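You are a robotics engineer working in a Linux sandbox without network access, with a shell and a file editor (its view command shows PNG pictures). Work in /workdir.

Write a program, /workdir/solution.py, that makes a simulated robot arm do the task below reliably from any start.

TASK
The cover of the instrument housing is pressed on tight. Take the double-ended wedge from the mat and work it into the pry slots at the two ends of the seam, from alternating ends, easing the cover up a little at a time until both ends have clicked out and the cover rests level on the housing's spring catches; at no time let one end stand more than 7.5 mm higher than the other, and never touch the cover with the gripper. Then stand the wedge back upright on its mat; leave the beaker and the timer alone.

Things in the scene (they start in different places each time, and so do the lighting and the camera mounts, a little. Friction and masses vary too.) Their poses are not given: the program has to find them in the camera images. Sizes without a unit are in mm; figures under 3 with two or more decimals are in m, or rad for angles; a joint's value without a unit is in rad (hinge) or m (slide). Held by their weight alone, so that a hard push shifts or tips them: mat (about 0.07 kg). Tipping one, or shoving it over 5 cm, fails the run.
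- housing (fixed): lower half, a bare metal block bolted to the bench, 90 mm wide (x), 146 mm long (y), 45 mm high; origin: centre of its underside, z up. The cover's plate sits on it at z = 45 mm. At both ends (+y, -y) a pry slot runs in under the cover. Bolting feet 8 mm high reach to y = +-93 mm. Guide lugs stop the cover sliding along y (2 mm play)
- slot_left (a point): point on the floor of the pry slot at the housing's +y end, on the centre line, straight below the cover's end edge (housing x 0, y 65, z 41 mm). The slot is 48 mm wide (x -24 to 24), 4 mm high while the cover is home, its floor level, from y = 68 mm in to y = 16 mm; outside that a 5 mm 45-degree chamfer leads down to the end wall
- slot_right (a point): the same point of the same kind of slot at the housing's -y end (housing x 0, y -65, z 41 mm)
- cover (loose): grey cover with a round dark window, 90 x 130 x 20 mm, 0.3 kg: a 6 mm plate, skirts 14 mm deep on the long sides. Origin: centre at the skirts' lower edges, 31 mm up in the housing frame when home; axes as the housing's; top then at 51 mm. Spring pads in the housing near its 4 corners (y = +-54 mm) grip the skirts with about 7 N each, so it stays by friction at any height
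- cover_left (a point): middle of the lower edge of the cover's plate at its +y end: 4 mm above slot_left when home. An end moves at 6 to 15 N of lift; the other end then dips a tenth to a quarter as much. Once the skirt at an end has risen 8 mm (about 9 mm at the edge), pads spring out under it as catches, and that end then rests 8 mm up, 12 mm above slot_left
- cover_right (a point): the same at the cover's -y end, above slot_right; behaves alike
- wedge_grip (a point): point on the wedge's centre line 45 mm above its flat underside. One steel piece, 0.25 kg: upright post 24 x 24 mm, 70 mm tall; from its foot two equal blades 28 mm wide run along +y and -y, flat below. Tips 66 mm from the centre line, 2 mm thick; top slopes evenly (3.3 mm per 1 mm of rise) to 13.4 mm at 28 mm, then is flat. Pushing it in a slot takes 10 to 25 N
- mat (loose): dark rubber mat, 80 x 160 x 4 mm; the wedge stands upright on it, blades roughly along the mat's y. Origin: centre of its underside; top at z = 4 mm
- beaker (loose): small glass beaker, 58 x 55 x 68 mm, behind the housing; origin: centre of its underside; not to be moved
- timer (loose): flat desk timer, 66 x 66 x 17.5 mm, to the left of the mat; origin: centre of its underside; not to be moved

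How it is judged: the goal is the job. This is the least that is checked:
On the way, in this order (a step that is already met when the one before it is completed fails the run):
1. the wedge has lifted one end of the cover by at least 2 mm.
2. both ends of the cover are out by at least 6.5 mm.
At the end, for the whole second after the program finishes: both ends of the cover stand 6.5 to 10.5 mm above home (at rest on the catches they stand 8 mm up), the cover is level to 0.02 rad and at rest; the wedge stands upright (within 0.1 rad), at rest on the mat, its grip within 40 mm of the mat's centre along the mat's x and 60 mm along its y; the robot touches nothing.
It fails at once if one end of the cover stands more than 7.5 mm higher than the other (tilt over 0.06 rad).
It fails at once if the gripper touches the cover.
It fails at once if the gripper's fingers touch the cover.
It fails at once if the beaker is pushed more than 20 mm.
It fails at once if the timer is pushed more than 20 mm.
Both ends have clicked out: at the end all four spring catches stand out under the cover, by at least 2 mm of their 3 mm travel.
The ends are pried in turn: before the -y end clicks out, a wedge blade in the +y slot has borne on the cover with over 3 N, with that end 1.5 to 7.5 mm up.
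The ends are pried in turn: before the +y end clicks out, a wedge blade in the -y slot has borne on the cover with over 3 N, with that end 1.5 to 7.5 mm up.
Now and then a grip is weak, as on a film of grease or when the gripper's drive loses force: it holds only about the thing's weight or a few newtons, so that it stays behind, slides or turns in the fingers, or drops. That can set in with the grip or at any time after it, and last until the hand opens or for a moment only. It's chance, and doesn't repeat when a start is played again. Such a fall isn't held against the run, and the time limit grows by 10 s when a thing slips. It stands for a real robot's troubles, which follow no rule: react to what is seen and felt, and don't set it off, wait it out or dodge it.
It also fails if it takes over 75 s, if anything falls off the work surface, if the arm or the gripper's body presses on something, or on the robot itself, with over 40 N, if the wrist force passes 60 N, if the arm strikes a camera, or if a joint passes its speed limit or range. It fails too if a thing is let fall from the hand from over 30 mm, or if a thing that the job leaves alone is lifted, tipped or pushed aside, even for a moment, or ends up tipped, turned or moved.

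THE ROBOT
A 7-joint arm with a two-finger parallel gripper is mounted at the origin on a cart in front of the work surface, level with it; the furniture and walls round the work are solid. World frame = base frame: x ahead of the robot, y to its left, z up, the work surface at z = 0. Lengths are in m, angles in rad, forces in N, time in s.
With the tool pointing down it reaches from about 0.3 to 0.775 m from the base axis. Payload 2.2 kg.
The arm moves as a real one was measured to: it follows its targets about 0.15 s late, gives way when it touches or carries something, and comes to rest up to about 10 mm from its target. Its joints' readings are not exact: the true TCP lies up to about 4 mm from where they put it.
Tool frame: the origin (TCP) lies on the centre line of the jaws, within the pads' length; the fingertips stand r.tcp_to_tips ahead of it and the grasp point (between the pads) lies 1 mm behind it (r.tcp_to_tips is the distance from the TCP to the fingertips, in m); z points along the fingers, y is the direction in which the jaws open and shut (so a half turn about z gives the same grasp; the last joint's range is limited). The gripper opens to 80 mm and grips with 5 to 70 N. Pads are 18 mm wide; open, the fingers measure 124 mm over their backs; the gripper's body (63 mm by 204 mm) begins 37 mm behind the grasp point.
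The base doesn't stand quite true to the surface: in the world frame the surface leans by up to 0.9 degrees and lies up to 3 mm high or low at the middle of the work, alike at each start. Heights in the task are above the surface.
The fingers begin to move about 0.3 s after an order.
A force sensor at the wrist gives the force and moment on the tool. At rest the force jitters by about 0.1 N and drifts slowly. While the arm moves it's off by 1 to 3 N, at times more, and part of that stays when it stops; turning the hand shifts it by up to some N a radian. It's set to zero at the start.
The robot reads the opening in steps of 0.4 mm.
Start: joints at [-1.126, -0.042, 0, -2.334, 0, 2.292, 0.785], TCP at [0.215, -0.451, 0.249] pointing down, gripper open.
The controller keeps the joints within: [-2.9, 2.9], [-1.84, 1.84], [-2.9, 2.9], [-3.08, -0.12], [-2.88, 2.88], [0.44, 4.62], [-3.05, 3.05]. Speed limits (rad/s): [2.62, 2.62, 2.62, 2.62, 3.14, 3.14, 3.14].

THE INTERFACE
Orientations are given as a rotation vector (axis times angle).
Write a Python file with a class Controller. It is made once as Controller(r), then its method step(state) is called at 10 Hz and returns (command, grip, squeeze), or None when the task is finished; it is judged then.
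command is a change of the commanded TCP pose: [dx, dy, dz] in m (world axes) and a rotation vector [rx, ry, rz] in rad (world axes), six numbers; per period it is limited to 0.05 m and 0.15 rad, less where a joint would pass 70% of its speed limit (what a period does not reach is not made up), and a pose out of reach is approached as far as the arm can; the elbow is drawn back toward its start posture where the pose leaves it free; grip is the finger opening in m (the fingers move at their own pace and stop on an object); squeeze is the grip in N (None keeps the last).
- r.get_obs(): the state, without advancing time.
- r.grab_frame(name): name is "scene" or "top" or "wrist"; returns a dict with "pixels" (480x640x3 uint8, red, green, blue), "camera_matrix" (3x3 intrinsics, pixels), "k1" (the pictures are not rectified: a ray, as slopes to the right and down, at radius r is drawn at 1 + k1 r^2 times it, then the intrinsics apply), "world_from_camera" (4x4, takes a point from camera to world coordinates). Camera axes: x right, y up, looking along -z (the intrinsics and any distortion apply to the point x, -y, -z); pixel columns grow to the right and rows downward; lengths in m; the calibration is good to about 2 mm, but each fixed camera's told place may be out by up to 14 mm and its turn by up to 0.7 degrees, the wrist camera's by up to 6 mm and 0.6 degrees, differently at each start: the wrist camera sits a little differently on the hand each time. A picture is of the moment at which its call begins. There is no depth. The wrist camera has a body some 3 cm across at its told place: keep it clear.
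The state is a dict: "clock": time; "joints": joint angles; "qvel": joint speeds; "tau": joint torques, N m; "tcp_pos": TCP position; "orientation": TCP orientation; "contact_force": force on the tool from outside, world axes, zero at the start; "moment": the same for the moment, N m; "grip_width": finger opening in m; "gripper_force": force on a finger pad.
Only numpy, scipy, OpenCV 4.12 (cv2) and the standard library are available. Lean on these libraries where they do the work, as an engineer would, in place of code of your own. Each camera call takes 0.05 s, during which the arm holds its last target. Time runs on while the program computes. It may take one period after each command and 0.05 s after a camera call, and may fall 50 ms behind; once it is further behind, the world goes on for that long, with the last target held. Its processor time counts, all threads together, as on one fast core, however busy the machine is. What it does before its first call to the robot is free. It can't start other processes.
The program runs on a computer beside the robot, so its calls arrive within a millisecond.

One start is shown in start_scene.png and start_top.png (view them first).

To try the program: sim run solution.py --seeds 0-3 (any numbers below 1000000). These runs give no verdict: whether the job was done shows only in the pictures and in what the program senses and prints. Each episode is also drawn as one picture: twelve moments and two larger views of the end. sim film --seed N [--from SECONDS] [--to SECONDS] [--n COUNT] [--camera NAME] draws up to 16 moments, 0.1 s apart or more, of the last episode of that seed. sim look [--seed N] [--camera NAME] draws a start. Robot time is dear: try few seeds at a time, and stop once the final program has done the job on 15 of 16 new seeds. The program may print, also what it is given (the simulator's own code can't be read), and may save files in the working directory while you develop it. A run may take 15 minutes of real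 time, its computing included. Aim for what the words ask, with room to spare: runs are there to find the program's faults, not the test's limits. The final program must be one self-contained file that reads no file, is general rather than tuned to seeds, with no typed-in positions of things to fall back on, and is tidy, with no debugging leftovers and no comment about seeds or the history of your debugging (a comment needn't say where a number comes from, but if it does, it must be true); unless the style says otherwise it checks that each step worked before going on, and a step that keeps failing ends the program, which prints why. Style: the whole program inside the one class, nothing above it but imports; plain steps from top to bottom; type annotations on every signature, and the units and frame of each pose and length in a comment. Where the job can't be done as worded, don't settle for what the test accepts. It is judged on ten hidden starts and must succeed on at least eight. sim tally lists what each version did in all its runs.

View /workdir/start_scene.png

View /workdir/start_top.png

```bash
cd /workdir; ls -la; sim --help; sim run --help; sim look --help; sim film --help; nproc; python3 -c "import numpy, scipy, cv2, sys; print(sys.version, numpy.__version__, scipy.__version__)"; python3 -c "import matplotlib"
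```

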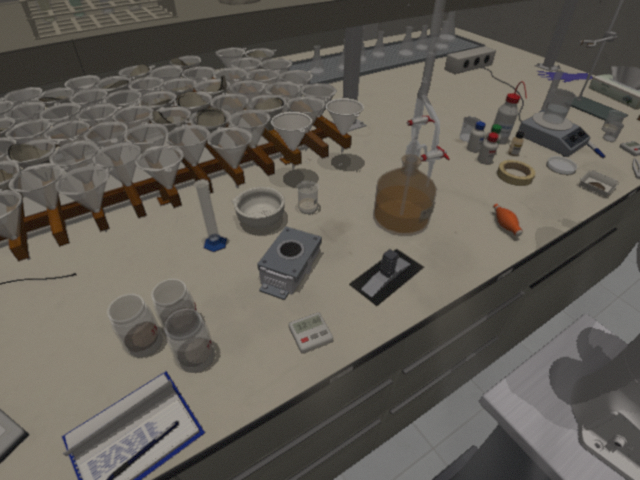

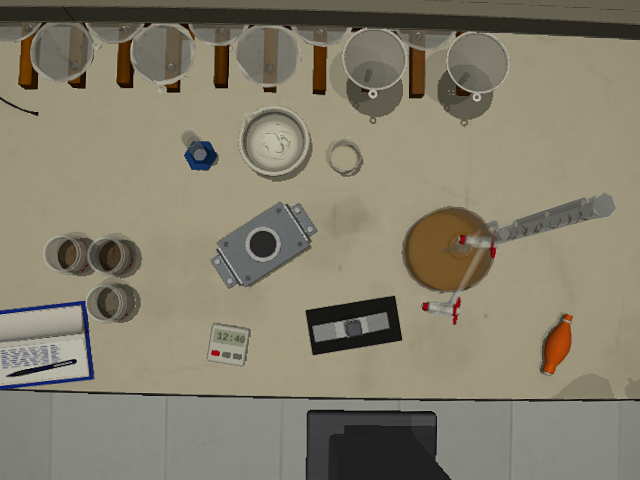

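```text
total 792
drwxr-xr-x  3 agent agent   4096 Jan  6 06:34 .
drwxr-xr-x 23 root  root    4096 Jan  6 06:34 ..
drwxr-xr-x  2 agent agent   4096 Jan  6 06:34 pics
-rw-r--r--  1 agent agent 452800 Jan  1  1970 start_scene.png
-rw-r--r--  1 agent agent 339984 Jan  1  1970 start_top.png
usage: sim [-h] {run,look,film,tally} ...

positional arguments:
  {run,look,film,tally}

options:
  -h, --help            show this help message and exit
usage: sim run [-h] [--seeds SEEDS] [--film] program

positional arguments:
  program

options:
  -h, --help     show this help message and exit
  --seeds SEEDS
  --film
usage: sim look [-h] [--seed SEED] [--camera CAMERA]

options:
  -h, --help       show this help message and exit
  --seed SEED
  --camera CAMERA
usage: sim film [-h] [--seed SEED] [--from START] [--to STOP] [--n N]
                [--camera CAMERA]

options:
  -h, --help       show this help message and exit
  --seed SEED
  --from START
  --to STOP
  --n N
  --camera CAMERA
4
3.13.15 (main, Aug  5 2026, 12:25:43) [GCC 15.3.0] 2.3.5 1.16.1
Traceback (most recent call last):
  File "<string>", line 1, in <module>
    import matplotlib
ModuleNotFoundError: No module named 'matplotlib'
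```

```bash
cd /workdir; for s in 1 2 3 4 5 6; do sim look --seed $s --camera top; done; sim look --seed 1 --camera wrist; ls pics; sim tally
```

```text
picture: /workdir/pics/look_1.png
picture: /workdir/pics/look_2.png
picture: /workdir/pics/look_3.png
picture: /workdir/pics/look_4.png
picture: /workdir/pics/look_5.png
picture: /workdir/pics/look_6.png
picture: /workdir/pics/look_7.png
look_1.png
look_2.png
look_3.png
look_4.png
look_5.png
look_6.png
look_7.png
no runs yet
```

```bash
cd /workdir; python3 -c "
import cv2,numpy as np
I=[cv2.imread(f'pics/look_{i}.png') for i in range(1,7)]
print(I[0].shape)
cv2.imwrite('m.png',np.vstack([np.hstack(I[:3]),np.hstack(I[3:])]))"
```

View /workdir/m.png

View /workdir/pics/look_7.png

```text
(480, 640, 3)
```

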